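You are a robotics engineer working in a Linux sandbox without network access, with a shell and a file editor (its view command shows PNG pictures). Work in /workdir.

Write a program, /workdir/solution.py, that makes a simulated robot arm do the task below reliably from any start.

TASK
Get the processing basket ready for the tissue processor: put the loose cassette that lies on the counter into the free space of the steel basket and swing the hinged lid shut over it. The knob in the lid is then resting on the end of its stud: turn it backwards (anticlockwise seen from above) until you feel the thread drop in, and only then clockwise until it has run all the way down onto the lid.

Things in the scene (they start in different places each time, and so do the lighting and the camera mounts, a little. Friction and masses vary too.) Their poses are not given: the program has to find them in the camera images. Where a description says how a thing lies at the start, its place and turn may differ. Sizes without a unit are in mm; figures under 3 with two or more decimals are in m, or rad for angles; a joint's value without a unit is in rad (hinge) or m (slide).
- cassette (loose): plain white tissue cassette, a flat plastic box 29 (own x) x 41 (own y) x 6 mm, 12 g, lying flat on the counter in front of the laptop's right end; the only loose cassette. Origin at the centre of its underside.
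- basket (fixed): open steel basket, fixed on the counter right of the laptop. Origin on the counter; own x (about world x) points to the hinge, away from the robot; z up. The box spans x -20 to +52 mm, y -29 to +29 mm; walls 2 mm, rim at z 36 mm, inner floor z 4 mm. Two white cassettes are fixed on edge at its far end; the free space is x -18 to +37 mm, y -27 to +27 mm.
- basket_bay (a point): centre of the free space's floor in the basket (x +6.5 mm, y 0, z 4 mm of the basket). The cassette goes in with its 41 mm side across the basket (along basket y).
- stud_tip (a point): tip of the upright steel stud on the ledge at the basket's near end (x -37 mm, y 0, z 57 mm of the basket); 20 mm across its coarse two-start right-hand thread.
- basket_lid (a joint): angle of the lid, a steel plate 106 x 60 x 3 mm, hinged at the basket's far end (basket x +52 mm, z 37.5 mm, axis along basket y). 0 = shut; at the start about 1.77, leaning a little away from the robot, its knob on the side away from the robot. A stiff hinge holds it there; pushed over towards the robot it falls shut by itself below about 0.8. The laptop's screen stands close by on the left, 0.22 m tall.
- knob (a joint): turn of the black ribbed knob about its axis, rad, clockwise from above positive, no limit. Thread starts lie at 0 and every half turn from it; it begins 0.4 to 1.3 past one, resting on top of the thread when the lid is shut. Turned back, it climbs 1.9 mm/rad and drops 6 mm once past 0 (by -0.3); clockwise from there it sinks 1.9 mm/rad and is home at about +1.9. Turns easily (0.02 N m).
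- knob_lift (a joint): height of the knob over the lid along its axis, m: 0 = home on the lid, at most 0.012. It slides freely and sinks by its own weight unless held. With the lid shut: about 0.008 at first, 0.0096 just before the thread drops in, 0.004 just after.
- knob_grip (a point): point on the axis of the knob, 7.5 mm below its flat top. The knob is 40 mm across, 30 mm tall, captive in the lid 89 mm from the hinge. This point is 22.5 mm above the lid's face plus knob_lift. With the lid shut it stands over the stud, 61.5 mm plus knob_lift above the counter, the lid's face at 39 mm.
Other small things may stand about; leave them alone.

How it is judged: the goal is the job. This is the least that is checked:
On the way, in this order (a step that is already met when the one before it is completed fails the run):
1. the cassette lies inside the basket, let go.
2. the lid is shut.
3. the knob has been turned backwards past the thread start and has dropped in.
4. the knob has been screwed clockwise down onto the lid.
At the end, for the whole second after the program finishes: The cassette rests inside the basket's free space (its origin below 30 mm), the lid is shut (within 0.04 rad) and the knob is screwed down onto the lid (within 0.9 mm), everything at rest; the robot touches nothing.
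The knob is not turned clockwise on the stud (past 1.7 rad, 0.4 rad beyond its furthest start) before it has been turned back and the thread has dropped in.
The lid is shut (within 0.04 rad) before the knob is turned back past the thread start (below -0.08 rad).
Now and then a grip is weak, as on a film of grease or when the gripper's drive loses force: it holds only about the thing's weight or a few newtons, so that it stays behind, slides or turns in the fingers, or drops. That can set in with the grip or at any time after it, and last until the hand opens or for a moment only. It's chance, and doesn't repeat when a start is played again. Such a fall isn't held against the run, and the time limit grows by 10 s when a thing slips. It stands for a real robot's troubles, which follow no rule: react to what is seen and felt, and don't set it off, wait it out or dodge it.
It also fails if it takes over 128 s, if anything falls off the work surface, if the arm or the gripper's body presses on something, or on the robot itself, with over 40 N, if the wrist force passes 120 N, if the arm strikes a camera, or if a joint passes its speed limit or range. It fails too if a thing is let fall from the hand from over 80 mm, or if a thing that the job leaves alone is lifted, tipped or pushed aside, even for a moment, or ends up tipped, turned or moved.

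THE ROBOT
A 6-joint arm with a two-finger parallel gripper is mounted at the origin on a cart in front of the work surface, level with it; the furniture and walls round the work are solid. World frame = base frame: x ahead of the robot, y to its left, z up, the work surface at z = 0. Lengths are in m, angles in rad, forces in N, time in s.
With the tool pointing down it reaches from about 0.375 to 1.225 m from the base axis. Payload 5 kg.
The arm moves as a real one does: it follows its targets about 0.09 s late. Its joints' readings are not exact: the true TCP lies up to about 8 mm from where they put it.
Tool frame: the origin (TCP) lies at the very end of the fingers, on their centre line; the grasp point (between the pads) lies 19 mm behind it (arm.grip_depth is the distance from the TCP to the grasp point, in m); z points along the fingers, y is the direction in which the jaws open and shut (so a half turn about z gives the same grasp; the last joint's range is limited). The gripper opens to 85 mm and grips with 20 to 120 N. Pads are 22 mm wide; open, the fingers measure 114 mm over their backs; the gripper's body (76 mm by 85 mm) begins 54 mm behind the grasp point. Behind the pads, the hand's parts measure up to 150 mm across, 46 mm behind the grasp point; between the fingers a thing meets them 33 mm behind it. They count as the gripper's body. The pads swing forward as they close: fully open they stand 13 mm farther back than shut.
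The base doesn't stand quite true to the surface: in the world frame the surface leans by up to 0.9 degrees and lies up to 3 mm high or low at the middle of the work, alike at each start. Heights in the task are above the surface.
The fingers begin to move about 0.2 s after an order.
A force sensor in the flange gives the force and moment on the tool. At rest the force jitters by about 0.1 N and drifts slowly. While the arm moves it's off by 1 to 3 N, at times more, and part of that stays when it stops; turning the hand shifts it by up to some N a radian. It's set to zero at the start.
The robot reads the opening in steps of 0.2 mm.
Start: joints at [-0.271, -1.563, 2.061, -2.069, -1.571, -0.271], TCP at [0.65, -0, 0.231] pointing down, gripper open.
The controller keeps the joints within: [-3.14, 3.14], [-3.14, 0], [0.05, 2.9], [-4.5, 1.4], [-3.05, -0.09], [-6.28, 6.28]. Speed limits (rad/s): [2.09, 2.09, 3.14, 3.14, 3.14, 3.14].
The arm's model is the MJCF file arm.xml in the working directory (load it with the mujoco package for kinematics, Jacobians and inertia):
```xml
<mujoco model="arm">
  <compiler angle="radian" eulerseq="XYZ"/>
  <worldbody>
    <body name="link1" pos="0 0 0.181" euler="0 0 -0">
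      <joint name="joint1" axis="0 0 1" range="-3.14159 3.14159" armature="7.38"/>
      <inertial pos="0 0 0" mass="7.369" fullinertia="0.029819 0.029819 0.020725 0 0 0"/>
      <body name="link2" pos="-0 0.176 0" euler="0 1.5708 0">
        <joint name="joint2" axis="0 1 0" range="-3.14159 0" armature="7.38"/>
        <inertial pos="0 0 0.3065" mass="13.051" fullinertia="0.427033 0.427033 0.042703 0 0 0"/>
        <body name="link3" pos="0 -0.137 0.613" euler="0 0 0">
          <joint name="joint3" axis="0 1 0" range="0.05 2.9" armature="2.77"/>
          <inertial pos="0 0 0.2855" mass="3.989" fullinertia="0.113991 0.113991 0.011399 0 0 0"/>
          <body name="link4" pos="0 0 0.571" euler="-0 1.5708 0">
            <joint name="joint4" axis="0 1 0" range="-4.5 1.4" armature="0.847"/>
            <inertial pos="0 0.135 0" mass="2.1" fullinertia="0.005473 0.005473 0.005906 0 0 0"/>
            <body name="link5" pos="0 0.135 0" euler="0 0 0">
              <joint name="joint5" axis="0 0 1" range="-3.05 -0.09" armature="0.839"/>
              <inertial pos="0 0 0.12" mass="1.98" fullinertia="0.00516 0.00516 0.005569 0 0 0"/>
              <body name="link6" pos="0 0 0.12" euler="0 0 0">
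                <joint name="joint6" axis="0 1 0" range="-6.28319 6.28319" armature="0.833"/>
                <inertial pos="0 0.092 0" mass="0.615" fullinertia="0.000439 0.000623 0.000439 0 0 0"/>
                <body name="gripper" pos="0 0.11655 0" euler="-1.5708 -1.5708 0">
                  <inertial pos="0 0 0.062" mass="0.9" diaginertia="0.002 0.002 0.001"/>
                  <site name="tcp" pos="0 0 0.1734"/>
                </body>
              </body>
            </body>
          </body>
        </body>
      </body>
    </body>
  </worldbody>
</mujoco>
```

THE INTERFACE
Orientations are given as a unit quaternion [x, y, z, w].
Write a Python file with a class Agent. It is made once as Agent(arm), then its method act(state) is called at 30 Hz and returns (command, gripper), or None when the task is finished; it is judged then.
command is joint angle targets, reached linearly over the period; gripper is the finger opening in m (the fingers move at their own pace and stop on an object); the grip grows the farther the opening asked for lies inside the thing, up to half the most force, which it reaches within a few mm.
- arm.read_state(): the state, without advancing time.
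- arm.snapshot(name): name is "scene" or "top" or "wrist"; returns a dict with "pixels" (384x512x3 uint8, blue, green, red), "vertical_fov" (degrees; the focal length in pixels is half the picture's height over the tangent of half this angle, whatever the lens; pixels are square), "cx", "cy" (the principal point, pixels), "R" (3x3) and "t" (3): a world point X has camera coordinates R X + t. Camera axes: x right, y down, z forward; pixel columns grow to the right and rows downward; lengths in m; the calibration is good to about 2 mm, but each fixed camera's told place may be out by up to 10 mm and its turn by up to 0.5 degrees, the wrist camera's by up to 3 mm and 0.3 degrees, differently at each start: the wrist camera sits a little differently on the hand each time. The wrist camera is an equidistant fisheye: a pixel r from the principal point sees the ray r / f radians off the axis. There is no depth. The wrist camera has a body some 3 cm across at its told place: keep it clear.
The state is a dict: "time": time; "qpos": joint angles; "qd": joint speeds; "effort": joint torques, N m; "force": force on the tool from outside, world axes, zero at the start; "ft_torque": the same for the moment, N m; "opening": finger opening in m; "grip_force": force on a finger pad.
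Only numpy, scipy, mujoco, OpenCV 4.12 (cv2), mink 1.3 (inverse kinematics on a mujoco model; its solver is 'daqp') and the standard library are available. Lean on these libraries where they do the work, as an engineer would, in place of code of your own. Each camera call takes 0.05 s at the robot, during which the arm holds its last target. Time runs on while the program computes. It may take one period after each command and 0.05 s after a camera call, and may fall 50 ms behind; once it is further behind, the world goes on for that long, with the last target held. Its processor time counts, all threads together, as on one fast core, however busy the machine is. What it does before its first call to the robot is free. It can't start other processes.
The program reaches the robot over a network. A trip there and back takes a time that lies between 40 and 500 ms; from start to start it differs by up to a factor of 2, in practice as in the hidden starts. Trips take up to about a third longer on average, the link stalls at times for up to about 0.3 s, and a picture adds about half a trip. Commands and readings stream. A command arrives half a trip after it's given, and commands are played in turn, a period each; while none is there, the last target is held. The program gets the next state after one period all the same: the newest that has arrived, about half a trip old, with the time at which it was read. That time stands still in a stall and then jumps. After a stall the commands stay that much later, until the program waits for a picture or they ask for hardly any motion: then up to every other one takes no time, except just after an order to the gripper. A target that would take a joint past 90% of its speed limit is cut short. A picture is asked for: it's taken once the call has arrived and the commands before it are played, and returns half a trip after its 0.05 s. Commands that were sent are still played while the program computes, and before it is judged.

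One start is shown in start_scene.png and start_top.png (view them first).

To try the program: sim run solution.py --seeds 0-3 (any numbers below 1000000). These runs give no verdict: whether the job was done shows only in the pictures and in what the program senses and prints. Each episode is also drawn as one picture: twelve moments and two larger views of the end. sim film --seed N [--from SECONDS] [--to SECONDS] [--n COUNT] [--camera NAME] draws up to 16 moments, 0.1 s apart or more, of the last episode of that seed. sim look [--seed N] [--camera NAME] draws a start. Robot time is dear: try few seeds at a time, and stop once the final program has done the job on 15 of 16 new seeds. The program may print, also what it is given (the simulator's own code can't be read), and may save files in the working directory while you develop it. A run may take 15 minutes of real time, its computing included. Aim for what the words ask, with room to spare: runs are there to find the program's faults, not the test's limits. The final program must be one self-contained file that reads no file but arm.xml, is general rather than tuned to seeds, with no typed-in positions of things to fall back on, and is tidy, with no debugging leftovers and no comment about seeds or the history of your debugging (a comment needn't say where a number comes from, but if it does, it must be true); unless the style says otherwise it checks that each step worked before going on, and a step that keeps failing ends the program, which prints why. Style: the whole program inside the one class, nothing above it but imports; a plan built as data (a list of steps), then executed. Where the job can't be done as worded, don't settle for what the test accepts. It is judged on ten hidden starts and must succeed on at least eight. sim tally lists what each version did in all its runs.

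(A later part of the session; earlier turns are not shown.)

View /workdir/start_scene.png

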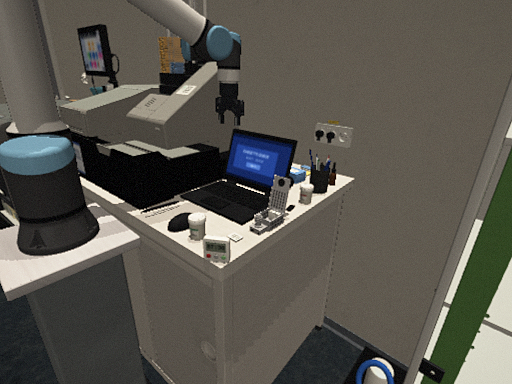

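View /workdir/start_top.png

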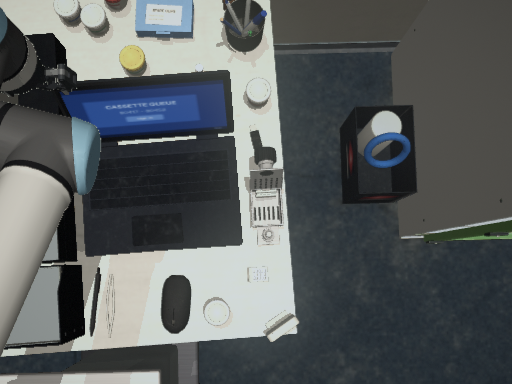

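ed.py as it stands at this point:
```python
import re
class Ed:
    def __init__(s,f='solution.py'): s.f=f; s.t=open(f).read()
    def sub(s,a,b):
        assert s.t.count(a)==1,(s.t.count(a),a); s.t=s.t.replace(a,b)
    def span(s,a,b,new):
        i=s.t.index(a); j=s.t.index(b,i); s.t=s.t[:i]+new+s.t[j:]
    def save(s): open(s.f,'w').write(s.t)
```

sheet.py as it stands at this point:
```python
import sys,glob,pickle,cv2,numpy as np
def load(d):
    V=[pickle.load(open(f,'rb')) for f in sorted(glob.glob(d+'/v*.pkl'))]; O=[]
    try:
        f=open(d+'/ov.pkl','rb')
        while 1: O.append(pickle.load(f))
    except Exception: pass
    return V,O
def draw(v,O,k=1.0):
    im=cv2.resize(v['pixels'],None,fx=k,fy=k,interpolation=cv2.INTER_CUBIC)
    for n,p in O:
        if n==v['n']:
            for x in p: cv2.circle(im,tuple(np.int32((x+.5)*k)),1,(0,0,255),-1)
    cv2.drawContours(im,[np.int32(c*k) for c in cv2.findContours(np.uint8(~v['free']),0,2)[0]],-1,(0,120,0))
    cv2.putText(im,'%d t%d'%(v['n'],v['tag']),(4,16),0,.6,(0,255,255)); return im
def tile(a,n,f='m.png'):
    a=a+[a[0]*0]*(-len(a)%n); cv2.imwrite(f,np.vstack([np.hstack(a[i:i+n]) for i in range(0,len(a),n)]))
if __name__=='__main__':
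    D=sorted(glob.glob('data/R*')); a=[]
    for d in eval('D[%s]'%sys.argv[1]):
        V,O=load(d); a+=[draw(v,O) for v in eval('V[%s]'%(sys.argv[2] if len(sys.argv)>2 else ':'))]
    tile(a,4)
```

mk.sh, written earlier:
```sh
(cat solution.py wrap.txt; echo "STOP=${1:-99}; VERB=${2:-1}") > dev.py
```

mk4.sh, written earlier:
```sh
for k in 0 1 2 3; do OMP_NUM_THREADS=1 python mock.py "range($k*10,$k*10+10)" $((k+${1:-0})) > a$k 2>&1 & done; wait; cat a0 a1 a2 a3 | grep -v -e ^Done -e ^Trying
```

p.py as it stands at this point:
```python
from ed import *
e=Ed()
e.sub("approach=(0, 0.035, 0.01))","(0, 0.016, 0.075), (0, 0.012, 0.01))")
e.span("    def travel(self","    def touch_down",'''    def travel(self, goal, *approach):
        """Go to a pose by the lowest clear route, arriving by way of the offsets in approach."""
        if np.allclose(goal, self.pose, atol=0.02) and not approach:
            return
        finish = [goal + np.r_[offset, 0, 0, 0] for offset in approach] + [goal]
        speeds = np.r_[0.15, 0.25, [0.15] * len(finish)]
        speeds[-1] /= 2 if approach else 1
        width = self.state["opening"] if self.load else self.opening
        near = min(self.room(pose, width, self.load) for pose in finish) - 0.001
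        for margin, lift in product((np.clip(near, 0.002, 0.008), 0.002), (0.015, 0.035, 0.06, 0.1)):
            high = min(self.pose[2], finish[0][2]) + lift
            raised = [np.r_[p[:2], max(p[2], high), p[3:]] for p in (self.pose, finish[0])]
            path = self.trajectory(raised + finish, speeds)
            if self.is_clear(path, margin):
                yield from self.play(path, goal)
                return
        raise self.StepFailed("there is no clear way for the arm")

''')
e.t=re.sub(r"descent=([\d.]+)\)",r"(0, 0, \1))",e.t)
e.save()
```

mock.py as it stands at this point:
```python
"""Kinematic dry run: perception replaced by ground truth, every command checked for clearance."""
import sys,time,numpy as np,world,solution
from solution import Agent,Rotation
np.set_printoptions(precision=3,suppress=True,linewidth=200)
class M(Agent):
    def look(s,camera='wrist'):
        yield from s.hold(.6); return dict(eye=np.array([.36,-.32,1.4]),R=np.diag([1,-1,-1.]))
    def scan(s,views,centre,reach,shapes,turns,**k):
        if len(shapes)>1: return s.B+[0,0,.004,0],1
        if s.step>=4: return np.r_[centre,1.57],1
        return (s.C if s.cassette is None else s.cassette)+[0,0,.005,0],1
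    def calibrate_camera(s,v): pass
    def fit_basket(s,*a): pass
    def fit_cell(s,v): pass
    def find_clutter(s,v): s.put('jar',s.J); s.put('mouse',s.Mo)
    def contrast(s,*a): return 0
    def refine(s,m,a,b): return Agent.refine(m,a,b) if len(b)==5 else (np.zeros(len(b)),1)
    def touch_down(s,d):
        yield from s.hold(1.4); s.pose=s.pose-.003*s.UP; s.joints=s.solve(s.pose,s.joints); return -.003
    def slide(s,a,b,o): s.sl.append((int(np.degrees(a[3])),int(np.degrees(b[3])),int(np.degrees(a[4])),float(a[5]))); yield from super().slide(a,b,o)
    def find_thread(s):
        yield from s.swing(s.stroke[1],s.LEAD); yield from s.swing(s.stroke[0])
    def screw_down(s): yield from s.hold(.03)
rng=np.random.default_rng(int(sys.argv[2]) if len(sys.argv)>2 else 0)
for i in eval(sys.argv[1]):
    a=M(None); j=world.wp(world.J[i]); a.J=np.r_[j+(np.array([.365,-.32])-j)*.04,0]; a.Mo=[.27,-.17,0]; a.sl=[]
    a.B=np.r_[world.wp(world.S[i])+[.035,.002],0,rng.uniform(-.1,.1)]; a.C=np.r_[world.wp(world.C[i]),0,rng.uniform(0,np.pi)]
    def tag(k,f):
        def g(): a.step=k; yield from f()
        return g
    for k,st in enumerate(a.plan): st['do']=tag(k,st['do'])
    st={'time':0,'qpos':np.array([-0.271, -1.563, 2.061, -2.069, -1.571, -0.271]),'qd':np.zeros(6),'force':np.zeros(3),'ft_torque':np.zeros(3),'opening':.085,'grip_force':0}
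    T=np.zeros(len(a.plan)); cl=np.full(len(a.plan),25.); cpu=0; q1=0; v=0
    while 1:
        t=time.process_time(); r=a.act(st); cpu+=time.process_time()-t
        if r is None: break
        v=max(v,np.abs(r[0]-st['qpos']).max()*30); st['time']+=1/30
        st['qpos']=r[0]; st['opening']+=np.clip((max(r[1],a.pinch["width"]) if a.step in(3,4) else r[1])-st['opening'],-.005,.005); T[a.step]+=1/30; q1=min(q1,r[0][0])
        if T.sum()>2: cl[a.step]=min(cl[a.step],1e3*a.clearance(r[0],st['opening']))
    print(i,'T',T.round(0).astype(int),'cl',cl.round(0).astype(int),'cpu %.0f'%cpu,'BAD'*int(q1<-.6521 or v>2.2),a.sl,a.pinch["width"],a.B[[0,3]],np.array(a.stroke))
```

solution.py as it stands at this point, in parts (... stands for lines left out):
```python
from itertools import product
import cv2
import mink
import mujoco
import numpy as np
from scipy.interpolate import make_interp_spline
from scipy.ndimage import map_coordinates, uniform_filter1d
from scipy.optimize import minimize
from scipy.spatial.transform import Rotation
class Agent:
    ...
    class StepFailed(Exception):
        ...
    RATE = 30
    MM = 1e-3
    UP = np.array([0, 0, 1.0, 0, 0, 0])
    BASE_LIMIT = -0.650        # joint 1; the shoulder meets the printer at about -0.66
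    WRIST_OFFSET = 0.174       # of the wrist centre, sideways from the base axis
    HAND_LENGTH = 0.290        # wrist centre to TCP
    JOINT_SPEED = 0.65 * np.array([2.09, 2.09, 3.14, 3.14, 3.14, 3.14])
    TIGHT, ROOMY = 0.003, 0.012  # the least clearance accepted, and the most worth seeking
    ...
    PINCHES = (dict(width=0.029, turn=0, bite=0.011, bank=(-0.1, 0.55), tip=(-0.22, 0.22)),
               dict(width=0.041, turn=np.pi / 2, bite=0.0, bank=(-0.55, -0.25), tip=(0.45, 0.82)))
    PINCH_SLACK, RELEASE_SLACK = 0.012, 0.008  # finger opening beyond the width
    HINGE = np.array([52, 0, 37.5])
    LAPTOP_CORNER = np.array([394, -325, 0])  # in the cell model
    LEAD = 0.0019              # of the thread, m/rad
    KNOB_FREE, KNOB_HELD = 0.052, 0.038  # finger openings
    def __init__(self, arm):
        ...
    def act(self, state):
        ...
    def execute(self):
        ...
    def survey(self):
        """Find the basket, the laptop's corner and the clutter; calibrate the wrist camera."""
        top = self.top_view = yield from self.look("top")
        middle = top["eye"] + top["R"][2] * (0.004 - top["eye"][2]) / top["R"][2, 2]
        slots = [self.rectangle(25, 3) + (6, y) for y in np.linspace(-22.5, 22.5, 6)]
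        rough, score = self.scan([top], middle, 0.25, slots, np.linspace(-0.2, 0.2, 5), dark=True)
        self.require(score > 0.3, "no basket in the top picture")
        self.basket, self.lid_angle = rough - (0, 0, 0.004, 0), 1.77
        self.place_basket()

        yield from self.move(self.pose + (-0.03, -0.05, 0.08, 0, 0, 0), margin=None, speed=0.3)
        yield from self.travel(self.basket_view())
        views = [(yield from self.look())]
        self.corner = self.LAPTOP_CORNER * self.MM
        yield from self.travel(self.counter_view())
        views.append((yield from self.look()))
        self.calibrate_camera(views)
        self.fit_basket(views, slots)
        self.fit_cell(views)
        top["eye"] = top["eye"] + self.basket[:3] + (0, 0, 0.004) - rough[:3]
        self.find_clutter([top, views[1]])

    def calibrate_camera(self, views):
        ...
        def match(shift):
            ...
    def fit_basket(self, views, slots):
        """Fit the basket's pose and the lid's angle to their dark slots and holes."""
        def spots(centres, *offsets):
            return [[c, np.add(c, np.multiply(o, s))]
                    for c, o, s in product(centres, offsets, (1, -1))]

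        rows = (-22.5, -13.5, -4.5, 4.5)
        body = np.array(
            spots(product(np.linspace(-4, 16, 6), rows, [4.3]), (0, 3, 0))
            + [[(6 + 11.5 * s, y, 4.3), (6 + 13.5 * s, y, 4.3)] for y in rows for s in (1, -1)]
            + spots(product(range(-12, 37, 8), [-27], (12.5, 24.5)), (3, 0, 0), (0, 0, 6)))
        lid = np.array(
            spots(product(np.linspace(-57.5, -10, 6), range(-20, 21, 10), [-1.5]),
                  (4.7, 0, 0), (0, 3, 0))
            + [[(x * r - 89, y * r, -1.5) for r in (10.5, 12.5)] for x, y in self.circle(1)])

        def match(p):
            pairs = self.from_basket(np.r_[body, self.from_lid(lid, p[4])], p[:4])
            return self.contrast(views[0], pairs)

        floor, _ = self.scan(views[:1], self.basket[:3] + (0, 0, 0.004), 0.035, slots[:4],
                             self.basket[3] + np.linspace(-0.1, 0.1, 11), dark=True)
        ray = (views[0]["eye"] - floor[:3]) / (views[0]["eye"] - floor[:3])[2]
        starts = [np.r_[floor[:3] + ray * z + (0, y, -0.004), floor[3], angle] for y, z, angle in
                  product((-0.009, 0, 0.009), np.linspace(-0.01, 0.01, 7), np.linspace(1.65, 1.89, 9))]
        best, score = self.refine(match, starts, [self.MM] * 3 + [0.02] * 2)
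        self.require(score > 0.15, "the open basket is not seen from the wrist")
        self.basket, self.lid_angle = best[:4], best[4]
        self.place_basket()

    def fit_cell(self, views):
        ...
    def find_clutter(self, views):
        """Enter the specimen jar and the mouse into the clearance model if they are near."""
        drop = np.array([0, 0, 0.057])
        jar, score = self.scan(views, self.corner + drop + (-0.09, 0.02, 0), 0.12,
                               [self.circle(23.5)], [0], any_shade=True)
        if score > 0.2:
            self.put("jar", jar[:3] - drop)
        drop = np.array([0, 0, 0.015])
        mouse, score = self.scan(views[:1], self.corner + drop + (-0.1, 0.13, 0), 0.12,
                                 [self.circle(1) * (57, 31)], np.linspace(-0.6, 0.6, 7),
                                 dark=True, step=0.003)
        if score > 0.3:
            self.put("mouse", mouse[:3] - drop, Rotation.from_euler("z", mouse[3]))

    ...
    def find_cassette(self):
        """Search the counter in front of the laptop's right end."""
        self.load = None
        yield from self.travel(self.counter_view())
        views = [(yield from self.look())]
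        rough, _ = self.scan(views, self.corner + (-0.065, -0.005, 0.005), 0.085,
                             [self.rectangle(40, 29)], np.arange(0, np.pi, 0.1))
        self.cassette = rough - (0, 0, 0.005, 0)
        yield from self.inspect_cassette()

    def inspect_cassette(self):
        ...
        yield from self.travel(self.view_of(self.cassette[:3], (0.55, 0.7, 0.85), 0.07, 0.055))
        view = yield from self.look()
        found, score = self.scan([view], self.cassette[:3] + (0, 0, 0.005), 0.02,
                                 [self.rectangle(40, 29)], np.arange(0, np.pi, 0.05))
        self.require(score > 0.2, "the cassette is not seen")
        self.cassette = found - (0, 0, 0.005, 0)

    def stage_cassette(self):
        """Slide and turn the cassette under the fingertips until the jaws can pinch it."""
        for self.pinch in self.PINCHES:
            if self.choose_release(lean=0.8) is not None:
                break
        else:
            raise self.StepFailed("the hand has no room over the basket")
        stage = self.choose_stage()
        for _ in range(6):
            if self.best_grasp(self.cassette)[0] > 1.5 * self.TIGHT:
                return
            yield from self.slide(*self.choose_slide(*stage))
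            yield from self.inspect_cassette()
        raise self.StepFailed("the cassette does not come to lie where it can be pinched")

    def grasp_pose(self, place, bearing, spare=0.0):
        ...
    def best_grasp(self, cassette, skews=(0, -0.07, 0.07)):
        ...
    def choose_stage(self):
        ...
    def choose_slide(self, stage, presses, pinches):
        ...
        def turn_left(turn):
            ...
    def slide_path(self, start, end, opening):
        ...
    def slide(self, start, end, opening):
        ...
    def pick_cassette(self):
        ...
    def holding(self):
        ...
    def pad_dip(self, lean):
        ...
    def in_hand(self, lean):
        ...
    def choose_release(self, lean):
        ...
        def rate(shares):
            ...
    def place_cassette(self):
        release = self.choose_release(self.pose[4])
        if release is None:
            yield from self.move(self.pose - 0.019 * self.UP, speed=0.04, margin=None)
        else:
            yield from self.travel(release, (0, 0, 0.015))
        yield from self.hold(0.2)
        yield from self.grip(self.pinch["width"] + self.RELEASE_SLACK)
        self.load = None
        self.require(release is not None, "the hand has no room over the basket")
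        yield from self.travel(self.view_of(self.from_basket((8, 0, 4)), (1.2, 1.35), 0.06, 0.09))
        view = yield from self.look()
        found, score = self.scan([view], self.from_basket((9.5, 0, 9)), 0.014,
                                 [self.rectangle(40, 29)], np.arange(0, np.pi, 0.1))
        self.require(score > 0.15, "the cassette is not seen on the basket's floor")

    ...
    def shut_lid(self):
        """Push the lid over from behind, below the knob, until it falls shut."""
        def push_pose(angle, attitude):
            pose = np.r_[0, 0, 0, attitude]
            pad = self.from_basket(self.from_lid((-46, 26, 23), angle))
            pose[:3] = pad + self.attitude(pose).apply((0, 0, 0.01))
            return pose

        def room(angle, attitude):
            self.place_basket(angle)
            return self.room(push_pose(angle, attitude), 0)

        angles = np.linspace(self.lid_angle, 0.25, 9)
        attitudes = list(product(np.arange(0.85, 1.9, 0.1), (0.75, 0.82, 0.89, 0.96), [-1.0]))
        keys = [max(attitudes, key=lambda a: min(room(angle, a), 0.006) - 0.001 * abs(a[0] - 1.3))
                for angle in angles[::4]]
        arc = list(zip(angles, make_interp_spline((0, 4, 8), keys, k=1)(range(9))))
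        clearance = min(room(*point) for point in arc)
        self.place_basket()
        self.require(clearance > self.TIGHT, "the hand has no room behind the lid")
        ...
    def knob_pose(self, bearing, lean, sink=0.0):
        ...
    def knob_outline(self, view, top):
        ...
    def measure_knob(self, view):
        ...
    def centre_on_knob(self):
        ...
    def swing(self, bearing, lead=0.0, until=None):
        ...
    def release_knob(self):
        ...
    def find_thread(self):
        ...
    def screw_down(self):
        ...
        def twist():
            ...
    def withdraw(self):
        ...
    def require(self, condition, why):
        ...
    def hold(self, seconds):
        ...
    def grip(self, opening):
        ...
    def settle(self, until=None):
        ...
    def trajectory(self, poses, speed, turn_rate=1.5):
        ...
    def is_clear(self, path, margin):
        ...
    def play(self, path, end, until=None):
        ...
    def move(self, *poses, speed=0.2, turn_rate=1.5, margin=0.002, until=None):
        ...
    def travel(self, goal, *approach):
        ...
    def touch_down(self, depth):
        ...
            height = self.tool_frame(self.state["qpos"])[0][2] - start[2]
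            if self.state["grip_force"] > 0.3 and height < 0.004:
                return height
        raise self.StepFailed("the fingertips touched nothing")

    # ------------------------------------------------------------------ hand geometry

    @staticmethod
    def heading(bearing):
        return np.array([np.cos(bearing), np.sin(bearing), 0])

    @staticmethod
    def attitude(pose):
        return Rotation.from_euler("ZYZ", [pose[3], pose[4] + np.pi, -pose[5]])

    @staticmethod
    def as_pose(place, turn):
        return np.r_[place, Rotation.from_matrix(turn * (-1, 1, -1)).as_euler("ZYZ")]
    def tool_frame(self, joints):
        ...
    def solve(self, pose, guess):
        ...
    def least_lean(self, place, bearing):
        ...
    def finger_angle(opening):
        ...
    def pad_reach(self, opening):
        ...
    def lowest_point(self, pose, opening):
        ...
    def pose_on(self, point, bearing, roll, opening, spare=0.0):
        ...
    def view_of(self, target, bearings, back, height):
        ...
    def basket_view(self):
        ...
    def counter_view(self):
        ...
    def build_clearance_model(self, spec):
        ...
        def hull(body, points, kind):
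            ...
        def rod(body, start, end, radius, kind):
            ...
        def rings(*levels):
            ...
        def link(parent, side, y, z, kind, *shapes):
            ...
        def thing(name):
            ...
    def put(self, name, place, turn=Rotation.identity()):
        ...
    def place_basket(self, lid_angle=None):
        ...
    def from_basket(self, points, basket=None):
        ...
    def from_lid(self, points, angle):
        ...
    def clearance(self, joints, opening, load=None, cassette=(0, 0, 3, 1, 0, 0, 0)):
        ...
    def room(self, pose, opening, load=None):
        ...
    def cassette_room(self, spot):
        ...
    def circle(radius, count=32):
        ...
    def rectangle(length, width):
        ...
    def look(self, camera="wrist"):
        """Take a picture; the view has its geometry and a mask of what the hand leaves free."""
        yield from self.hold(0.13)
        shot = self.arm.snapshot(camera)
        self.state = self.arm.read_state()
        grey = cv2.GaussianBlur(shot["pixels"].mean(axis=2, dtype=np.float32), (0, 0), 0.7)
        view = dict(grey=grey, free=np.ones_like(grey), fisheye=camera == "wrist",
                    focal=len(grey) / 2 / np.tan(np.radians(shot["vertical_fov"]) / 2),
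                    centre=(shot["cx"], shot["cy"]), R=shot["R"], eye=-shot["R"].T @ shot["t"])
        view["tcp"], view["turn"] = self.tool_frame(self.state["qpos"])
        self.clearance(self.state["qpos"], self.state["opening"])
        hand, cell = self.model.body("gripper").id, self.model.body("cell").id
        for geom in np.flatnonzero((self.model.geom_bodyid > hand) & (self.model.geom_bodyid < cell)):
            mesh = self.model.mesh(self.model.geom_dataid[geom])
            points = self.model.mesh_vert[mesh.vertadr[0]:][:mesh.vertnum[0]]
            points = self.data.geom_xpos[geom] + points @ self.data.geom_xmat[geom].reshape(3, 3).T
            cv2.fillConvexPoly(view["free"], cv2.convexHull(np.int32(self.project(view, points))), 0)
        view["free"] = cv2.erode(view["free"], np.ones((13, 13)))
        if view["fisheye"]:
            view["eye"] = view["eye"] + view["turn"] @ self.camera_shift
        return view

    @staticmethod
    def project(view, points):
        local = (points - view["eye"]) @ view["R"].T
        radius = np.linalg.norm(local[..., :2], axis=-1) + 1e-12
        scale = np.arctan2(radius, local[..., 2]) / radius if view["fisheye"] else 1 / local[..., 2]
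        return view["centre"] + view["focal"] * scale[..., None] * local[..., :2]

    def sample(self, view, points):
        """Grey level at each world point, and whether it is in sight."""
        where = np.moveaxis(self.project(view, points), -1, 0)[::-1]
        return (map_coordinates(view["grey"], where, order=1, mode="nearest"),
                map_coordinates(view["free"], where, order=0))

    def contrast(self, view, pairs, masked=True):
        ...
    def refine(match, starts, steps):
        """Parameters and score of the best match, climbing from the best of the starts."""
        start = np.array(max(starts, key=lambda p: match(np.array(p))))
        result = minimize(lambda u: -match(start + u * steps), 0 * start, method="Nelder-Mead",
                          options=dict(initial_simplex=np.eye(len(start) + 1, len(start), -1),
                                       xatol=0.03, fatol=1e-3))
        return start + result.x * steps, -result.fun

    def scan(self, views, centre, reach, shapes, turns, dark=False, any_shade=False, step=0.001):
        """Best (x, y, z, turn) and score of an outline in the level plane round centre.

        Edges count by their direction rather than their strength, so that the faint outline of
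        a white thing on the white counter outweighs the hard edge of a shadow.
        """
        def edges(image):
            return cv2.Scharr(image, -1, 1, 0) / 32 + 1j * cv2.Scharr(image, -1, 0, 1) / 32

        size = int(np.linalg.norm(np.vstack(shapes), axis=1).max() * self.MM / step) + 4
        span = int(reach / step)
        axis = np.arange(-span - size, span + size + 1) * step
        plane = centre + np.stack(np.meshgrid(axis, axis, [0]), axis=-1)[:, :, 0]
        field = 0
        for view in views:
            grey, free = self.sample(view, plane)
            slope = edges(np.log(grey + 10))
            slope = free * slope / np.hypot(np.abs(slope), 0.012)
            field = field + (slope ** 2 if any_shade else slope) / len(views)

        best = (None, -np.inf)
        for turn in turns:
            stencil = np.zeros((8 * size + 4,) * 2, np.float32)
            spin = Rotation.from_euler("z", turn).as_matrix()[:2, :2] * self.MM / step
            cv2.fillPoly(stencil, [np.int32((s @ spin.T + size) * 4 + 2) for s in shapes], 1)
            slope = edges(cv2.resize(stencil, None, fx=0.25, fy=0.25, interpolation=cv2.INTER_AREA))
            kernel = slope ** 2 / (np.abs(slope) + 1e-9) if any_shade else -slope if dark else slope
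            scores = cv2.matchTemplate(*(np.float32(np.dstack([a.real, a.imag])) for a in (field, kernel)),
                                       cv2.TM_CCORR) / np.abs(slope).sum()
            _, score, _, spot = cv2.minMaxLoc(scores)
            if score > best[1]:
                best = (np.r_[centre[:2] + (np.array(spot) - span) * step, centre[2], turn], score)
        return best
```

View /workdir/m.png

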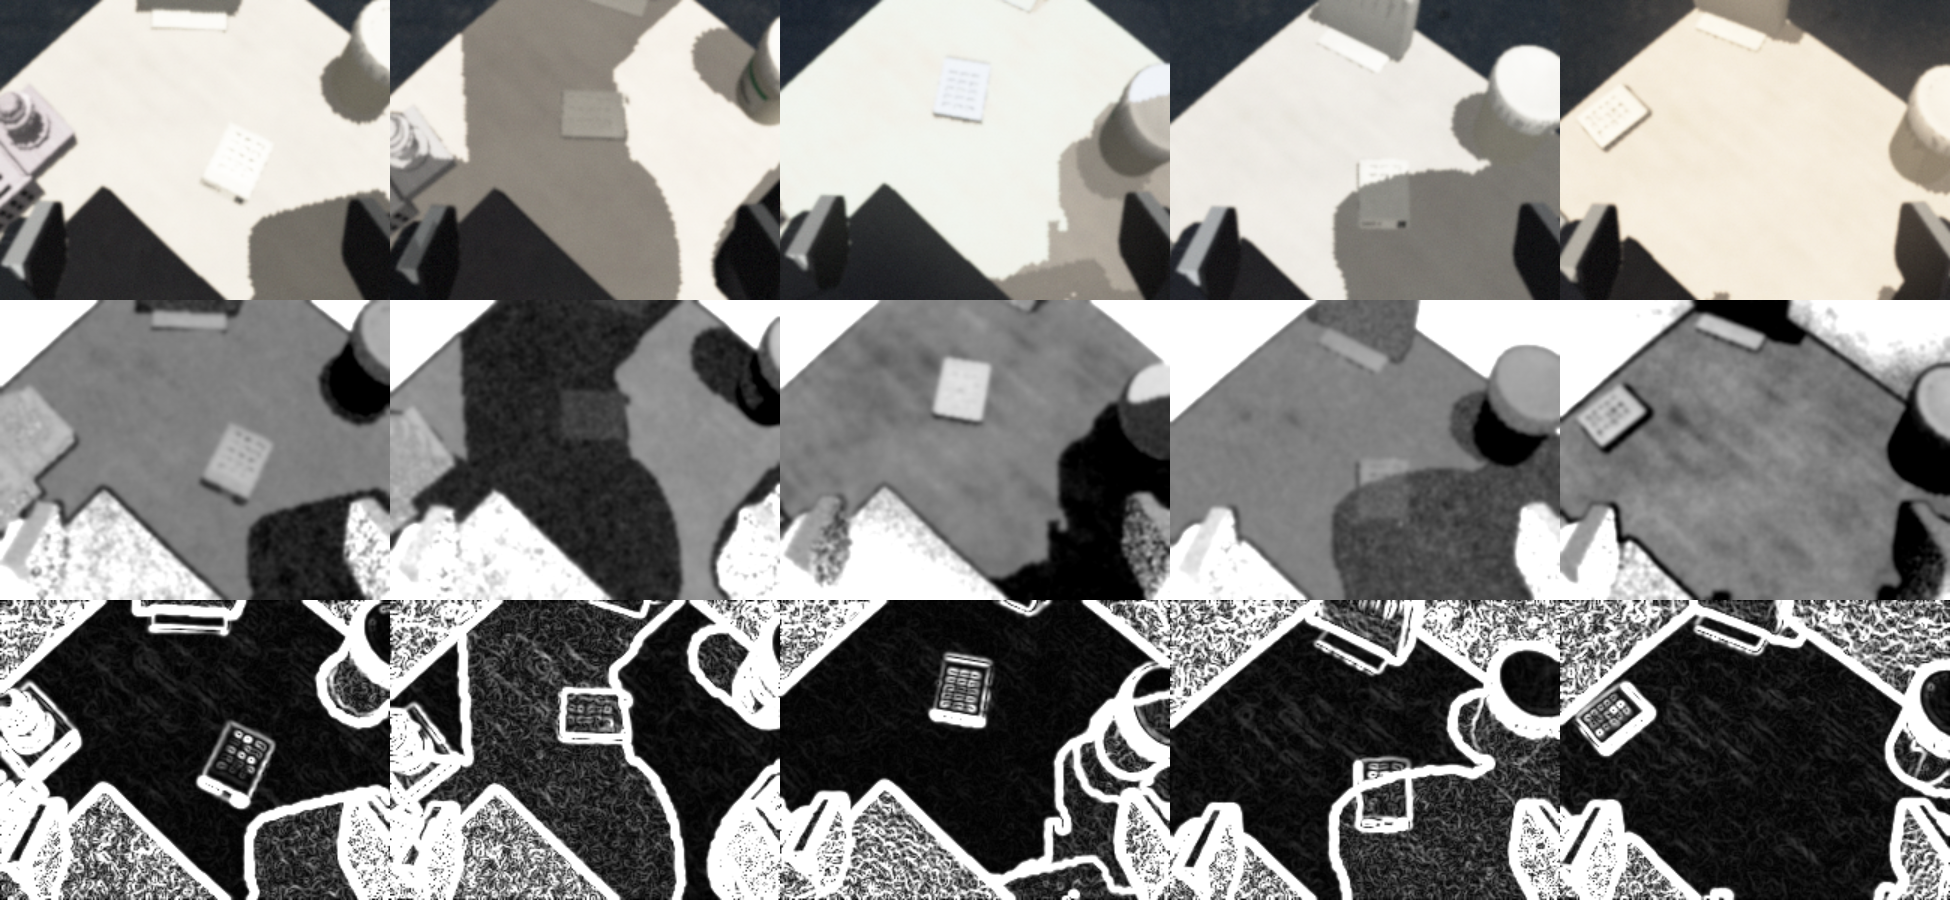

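```bash
cd /workdir; cat > p.py <<'E'
from ed import *
e=Ed()
e.sub('''    HINGE =''','''    # Cues for outlines: picture plane, slope that counts as an edge, and whether the inside is
    # higher (1), lower (-1) or either (0). White plastic is a shade bluer than the counter.
    DARK, EDGE, BLUISH = ("shade", 0.012, -1), ("shade", 0.005, 0), ("tint", 0.002, 1)
    HINGE =''')
e.sub("np.linspace(-0.2, 0.2, 5), dark=True)","np.linspace(-0.2, 0.2, 5), [self.DARK])")
e.sub("np.linspace(-0.1, 0.1, 11), dark=True)","np.linspace(-0.1, 0.1, 11), [self.DARK])")
e.sub("[0], any_shade=True)","[0], [self.EDGE])")
e.sub("dark=True, step=0.003)","[self.DARK], step=0.003)")
e.span("        views = [(yield from self.look())]\n        rough, _","    def stage_cassette",'''        self.cassette, _ = yield from self.sight_cassette(self.corner + (-0.06, 0.005, 0), 0.09, 0.1)
        yield from self.inspect_cassette()

    def inspect_cassette(self):
        """Measure the cassette's place and heading from close by."""
        yield from self.travel(self.view_of(self.cassette[:3], (0.4, 0.55, 0.7, 0.85, 1.0), 0.07, 0.055))
        self.cassette, score = yield from self.sight_cassette(self.cassette[:3], 0.02, 0.05)
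        self.require(score > 0.3, "the cassette is not seen")

    def sight_cassette(self, near, reach, turn_step):
        view = yield from self.look()
        self.mask_out(view, np.flatnonzero(self.model.geom_bodyid == self.model.body("basket").id))
        found, score = self.scan([view], near + (0, 0, 0.005), reach, [self.rectangle(40, 29)],
                                 np.arange(0, np.pi, turn_step), [self.EDGE, self.BLUISH])
        return found - (0, 0, 0.005, 0), score

''')
e.sub('''[self.rectangle(40, 29)], np.arange(0, np.pi, 0.1))''','''[self.rectangle(40, 29)], np.arange(0, np.pi, 0.1), [self.EDGE])''')
e.span("        grey = cv2.GaussianBlur(shot","    @staticmethod\n    def project",'''        pixels = np.float32(shot["pixels"])
        grey = cv2.GaussianBlur(pixels.mean(axis=2), (0, 0), 0.7)
        colour = np.log(cv2.GaussianBlur(pixels, (0, 0), 1.2) + 10)
        view = dict(grey=grey, shade=np.log(grey + 10), tint=colour @ (1, -0.5, -0.5),
                    free=np.ones_like(grey), fisheye=camera == "wrist",
                    focal=len(grey) / 2 / np.tan(np.radians(shot["vertical_fov"]) / 2),
                    centre=(shot["cx"], shot["cy"]), R=shot["R"], eye=-shot["R"].T @ shot["t"])
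        view["tcp"], view["turn"] = self.tool_frame(self.state["qpos"])
        if view["fisheye"]:
            view["eye"] = view["eye"] + view["turn"] @ self.camera_shift
        bodies = self.model.geom_bodyid
        self.mask_out(view, np.flatnonzero((bodies > self.model.body("gripper").id)
                                           & (bodies < self.model.body("cell").id)))
        return view

    def mask_out(self, view, geoms):
        """Blank the parts of a view that hulls of the clearance model cover."""
        self.clearance(self.state["qpos"], self.state["opening"])
        for geom in geoms[self.model.geom_dataid[geoms] >= 0]:
            mesh = self.model.mesh(self.model.geom_dataid[geom])
            points = self.model.mesh_vert[mesh.vertadr[0]:][:mesh.vertnum[0]]
            points = self.data.geom_xpos[geom] + points @ self.data.geom_xmat[geom].reshape(3, 3).T
            outline = cv2.convexHull(np.int32(self.project(view, points)))
            cv2.fillConvexPoly(view["free"], outline, 0)
            cv2.polylines(view["free"], [outline], True, 0, 9)

''')
e.sub('''    def sample(self, view, points):
        """Grey level at each world point, and whether it is in sight."""''','''    def sample(self, view, points, plane="grey"):
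        """The picture's value at each world point, and whether the point is in sight."""''')
e.sub('map_coordinates(view["grey"], where','map_coordinates(view[plane], where')
e.sub("turns, dark=False, any_shade=False, step=0.001):","turns, cues, step=0.001):")
e.span("        plane = centre +","        best = (None",'''        ground = centre + np.stack(np.meshgrid(axis, axis, [0]), axis=-1)[:, :, 0]
        fields = np.zeros((len(cues), len(axis), len(axis)), complex)
        for view, (field, (plane, faint, sign)) in product(views, zip(fields, cues)):
            values, free = self.sample(view, ground, plane)
            slope = edges(values)
            slope = free * slope / np.hypot(np.abs(slope), faint)
            field += sign * slope if sign else slope ** 2
        fields = channels(fields) / (len(views) * len(cues))

''')
e.sub('''        size = int(np.linalg''','''        def channels(slopes):
            return np.float32(np.dstack([part for s in slopes for part in (s.real, s.imag)]))

        size = int(np.linalg''')
e.span("            kernel = slope","            _, score, _",'''            kernel = channels(slope if sign else slope ** 2 / (np.abs(slope) + 1e-9) for *_, sign in cues)
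            scores = cv2.matchTemplate(fields, kernel, cv2.TM_CCORR) / np.abs(slope).sum()
''')
e.sub('''        def room(angle, attitude):
            self.place_basket(angle)
            return self.room(push_pose(angle, attitude), 0)

''','''        def room(angle, attitude):
            self.place_basket(angle)
            offsets = [(0, 0, 0), *(approach if angle == self.lid_angle else [])]
            return min(self.room(push_pose(angle, attitude) + np.r_[o, 0, 0, 0], 0) for o in offsets)

        approach = Rotation.from_euler("z", self.basket[3]).apply([(-0.04, 0.024, 0), (0, 0.02, 0)])
''')
e.sub("(0, 0.016, 0.075), (0, 0.012, 0.01))","*approach)")
e.save()
E
python p.py; sed -i 's/def scan(s,views,centre,reach,shapes,turns,\*\*k)/def scan(s,views,centre,reach,shapes,turns,*c,**k)/; s/scan(views,centre,reach,shapes,turns,\*\*k)/scan(views,centre,reach,shapes,turns,*c,**k)/' wrap.txt mock.py; sed -i 's/    def fit_cell(s,v): pass/&\n    def mask_out(s,*a): pass/' mock.py;  bash mk4.sh | grep -A1 Giving | cut -c1-190; bash mk.sh 2 0; sim run dev.py --seeds 4-11 | grep -v -e drawn -e peaks -e printed -e Done; for d in $(ls -d data/R* | tail -8); do grep -e 'refine' -e '\[[34]\]' -e '0, 2' $d/ev.txt | cut -d' ' -f3- | tr '\n' ' '; echo; done; python sheet.py -8: 3:5
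```

View /workdir/m.png

```text
Giving up: could not slide the cassette within reach: no fingertip reaches the cassette past the printer and the basket
1 T [5 7 0 0 0 0 0 0 0 0] cl [25 19 25 25 25 25 25 25 25 25] cpu 2  [] 0.029 [ 0.467 -0.092] None
--
Giving up: could not shut the lid: there is no clear way for the arm
4 T [5 2 6 4 5 0 0 0 0 0] cl [25 25  8  8  4 25 25 25 25 25] cpu 2  [(35, 56, 67, 0.0)] 0.029 [0.501 0.009] None
--
Giving up: could not shut the lid: there is no clear way for the arm
10 T [5 2 6 4 5 0 0 0 0 0] cl [25 25  7 10  4 25 25 25 25 25] cpu 2  [(28, 49, 62, 0.0)] 0.029 [0.504 0.002] None
--
Giving up: could not shut the lid: there is no clear way for the arm
17 T [5 2 6 4 4 0 0 0 0 0] cl [25 25  9  9  4 25 25 25 25 25] cpu 2  [(49, 11, 66, 0.0)] 0.029 [ 0.492 -0.039] None
Giving up: could not shut the lid: there is no clear way for the arm
18 T [5 2 6 4 4 0 0 0 0 0] cl [25 25  8 10  4 25 25 25 25 25] cpu 2  [(45, 11, 68, 0.0)] 0.029 [ 0.464 -0.073] None
Giving up: could not shut the lid: there is no clear way for the arm
19 T [5 2 6 4 4 0 0 0 0 0] cl [25 22  9  7  4 25 25 25 25 25] cpu 2  [(35, 4, 64, 0.0)] 0.029 [ 0.471 -0.059] None
--
Giving up: could not shut the lid: there is no clear way for the arm
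23 T [5 2 7 4 4 0 0 0 0 0] cl [25 20  6  9  4 25 25 25 25 25] cpu 2  [(42, 45, 65, 0.0)] 0.029 [ 0.485 -0.062] None
--
Giving up: could not slide the cassette within reach: no fingertip reaches the cassette past the printer and the basket
26 T [5 7 0 0 0 0 0 0 0 0] cl [25 25 25 25 25 25 25 25 25 25] cpu 2  [] 0.041 [ 0.404 -0.013] None
--
Giving up: could not shut the lid: there is no clear way for the arm
30 T [5 2 7 4 4 0 0 0 0 0] cl [25 25  8 11  4 25 25 25 25 25] cpu 2  [(45, 32, 68, 0.0)] 0.029 [ 0.483 -0.083] None
Giving up: could not slide the cassette within reach: no fingertip reaches the cassette past the printer and the basket
31 T [5 7 0 0 0 0 0 0 0 0] cl [25 15 25 25 25 25 25 25 25 25] cpu 1  [] 0.029 [0.497 0.06 ] None
seed 4: ran (8.6 s, 0.74 s of it while the program computed)
    data/R9219206162
seed 5: ran (8.7 s, 0.73 s of it while the program computed)
    data/R9219206368
seed 6: stopped at 0.00 s: the program stopped with an error, or used up its computing time (0.0 s)
    Traceback (most recent call last):
      File "/workdir/dev.py", line 958, in __init__
        s.id='data/R%d'%(time.time()*1000%1e10); os.makedirs(s.id); s.n=0; s.tag=0; s.f=open(s.id+'/log.txt','w',buffering=1); s.ev=open(s.id+'/ev.txt','w',buffering=1)
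                                                 ~~~~~~~~~~~^^^^^^
    FileExistsError: [Errno 17] File exists: 'data/R9219206368'
seed 7: ran (9.05 s, 0.75 s of it while the program computed)
    data/R9219206296
seed 8: ran (9.25 s, 0.72 s of it while the program computed)
    data/R9219207480
seed 9: ran (9.99 s, 0.69 s of it while the program computed)
    data/R9219215600
seed 10: ran (8.37 s, 0.7 s of it while the program computed)
    data/R9219217146
seed 11: ran (9.22 s, 0.72 s of it while the program computed)
    data/R9219218160
8 run
[1, 2] [-0.0012 -0.0009  0.0004] 0.37 [1] [ 0.5008 -0.3778  0.0032 -0.0823  1.7732] 0.47 [1, 2] [ 0.3929 -0.3275] 0.56 [0, 2] [ 0.2699 -0.2455  0.0602  0.    ] 0.59 [3] [ 0.3669 -0.2555  0.0082  2.5   ] 0.49 [4] [ 0.3729 -0.2645  0.0082  1.7   ] 0.44 
[1, 2] [-0.0011 -0.0009  0.0004] 0.37 [1] [ 0.5008 -0.378   0.003  -0.0824  1.773 ] 0.47 [1, 2] [ 0.3926 -0.3279] 0.57 [0, 2] [ 0.2696 -0.2449  0.06    0.    ] 0.70 [3] [ 0.3196 -0.3409  0.008   0.6   ] 0.68 [4] [ 0.3196 -0.3409  0.008   0.65  ] 0.74 
[1, 2] [-0.0001 -0.0002  0.0033] 0.41 [1] [ 0.4778 -0.3744  0.0025 -0.0597  1.7444] 0.43 [1, 2] [ 0.3926 -0.3278] 0.63 [0, 2] [ 0.2436 -0.2628  0.0595  0.    ] 0.59 [3] [ 0.3366 -0.3658  0.0075  0.9   ] 0.65 [4] [ 0.3356 -0.3648  0.0075  0.95  ] 0.70 
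[1, 2] [-0.0021 -0.0018  0.0016] 0.41 [1] [ 0.4905 -0.3766  0.0021 -0.0513  1.723 ] 0.42 [1, 2] [ 0.3926 -0.3285] 0.61 [0, 2] [ 0.2256 -0.2525  0.0591  0.    ] 0.54 [3] [ 0.3176 -0.3295  0.0071  1.7   ] 0.69 [4] [ 0.3176 -0.3295  0.0071  1.7   ] 0.74 
[1, 2] [0.0008 0.     0.0031] 0.58 [1] [ 0.4158 -0.382   0.0035  0.0402  1.8026] 0.54 [1, 2] [ 0.3918 -0.3286] 0.73 [0, 2] [ 0.2488 -0.2426  0.0605  0.    ] 0.82 [3] [ 0.3128 -0.3456  0.0085  2.9   ] 0.58 [4] [ 0.3178 -0.3466  0.0085  2.95  ] 0.62 
[1, 2] [ 0.     -0.0021  0.0034] 0.43 [1] [ 0.4948 -0.3816  0.0033  0.047   1.7894] 0.36 [1, 2] [ 0.391  -0.3288] 0.47 [0, 2] [ 0.263  -0.2978  0.0603  0.    ] 0.77 [3] [ 0.36   -0.3858  0.0083  2.5   ] 0.63 [4] [ 0.357  -0.3828  0.0083  2.5   ] 0.66 
[1, 2] [0.0005 0.001  0.0012] 0.21 [1] [ 0.5021 -0.3808  0.0027 -0.0702  1.7649] 0.54 [1, 2] [ 0.3928 -0.3273] 0.53 [0, 2] [ 0.3678 -0.3853  0.0597  0.    ] 0.83 [3] [ 0.3168 -0.3183  0.0077  2.2   ] 0.66 [4] [ 0.3148 -0.3143  0.0077  2.15  ] 0.71 
[1, 2] [ 0.0024 -0.0018  0.002 ] 0.57 [1] [ 0.4411 -0.3791  0.0027 -0.0977  1.7307] 0.51 [1, 2] [ 0.3917 -0.3286] 0.72 [0, 2] [ 0.2357 -0.2376  0.0597  0.    ] 0.80 [3] [ 0.2967 -0.3366  0.0077  2.1   ] 0.69 [4] [ 0.2977 -0.3366  0.0077  2.15  ] 0.59
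```

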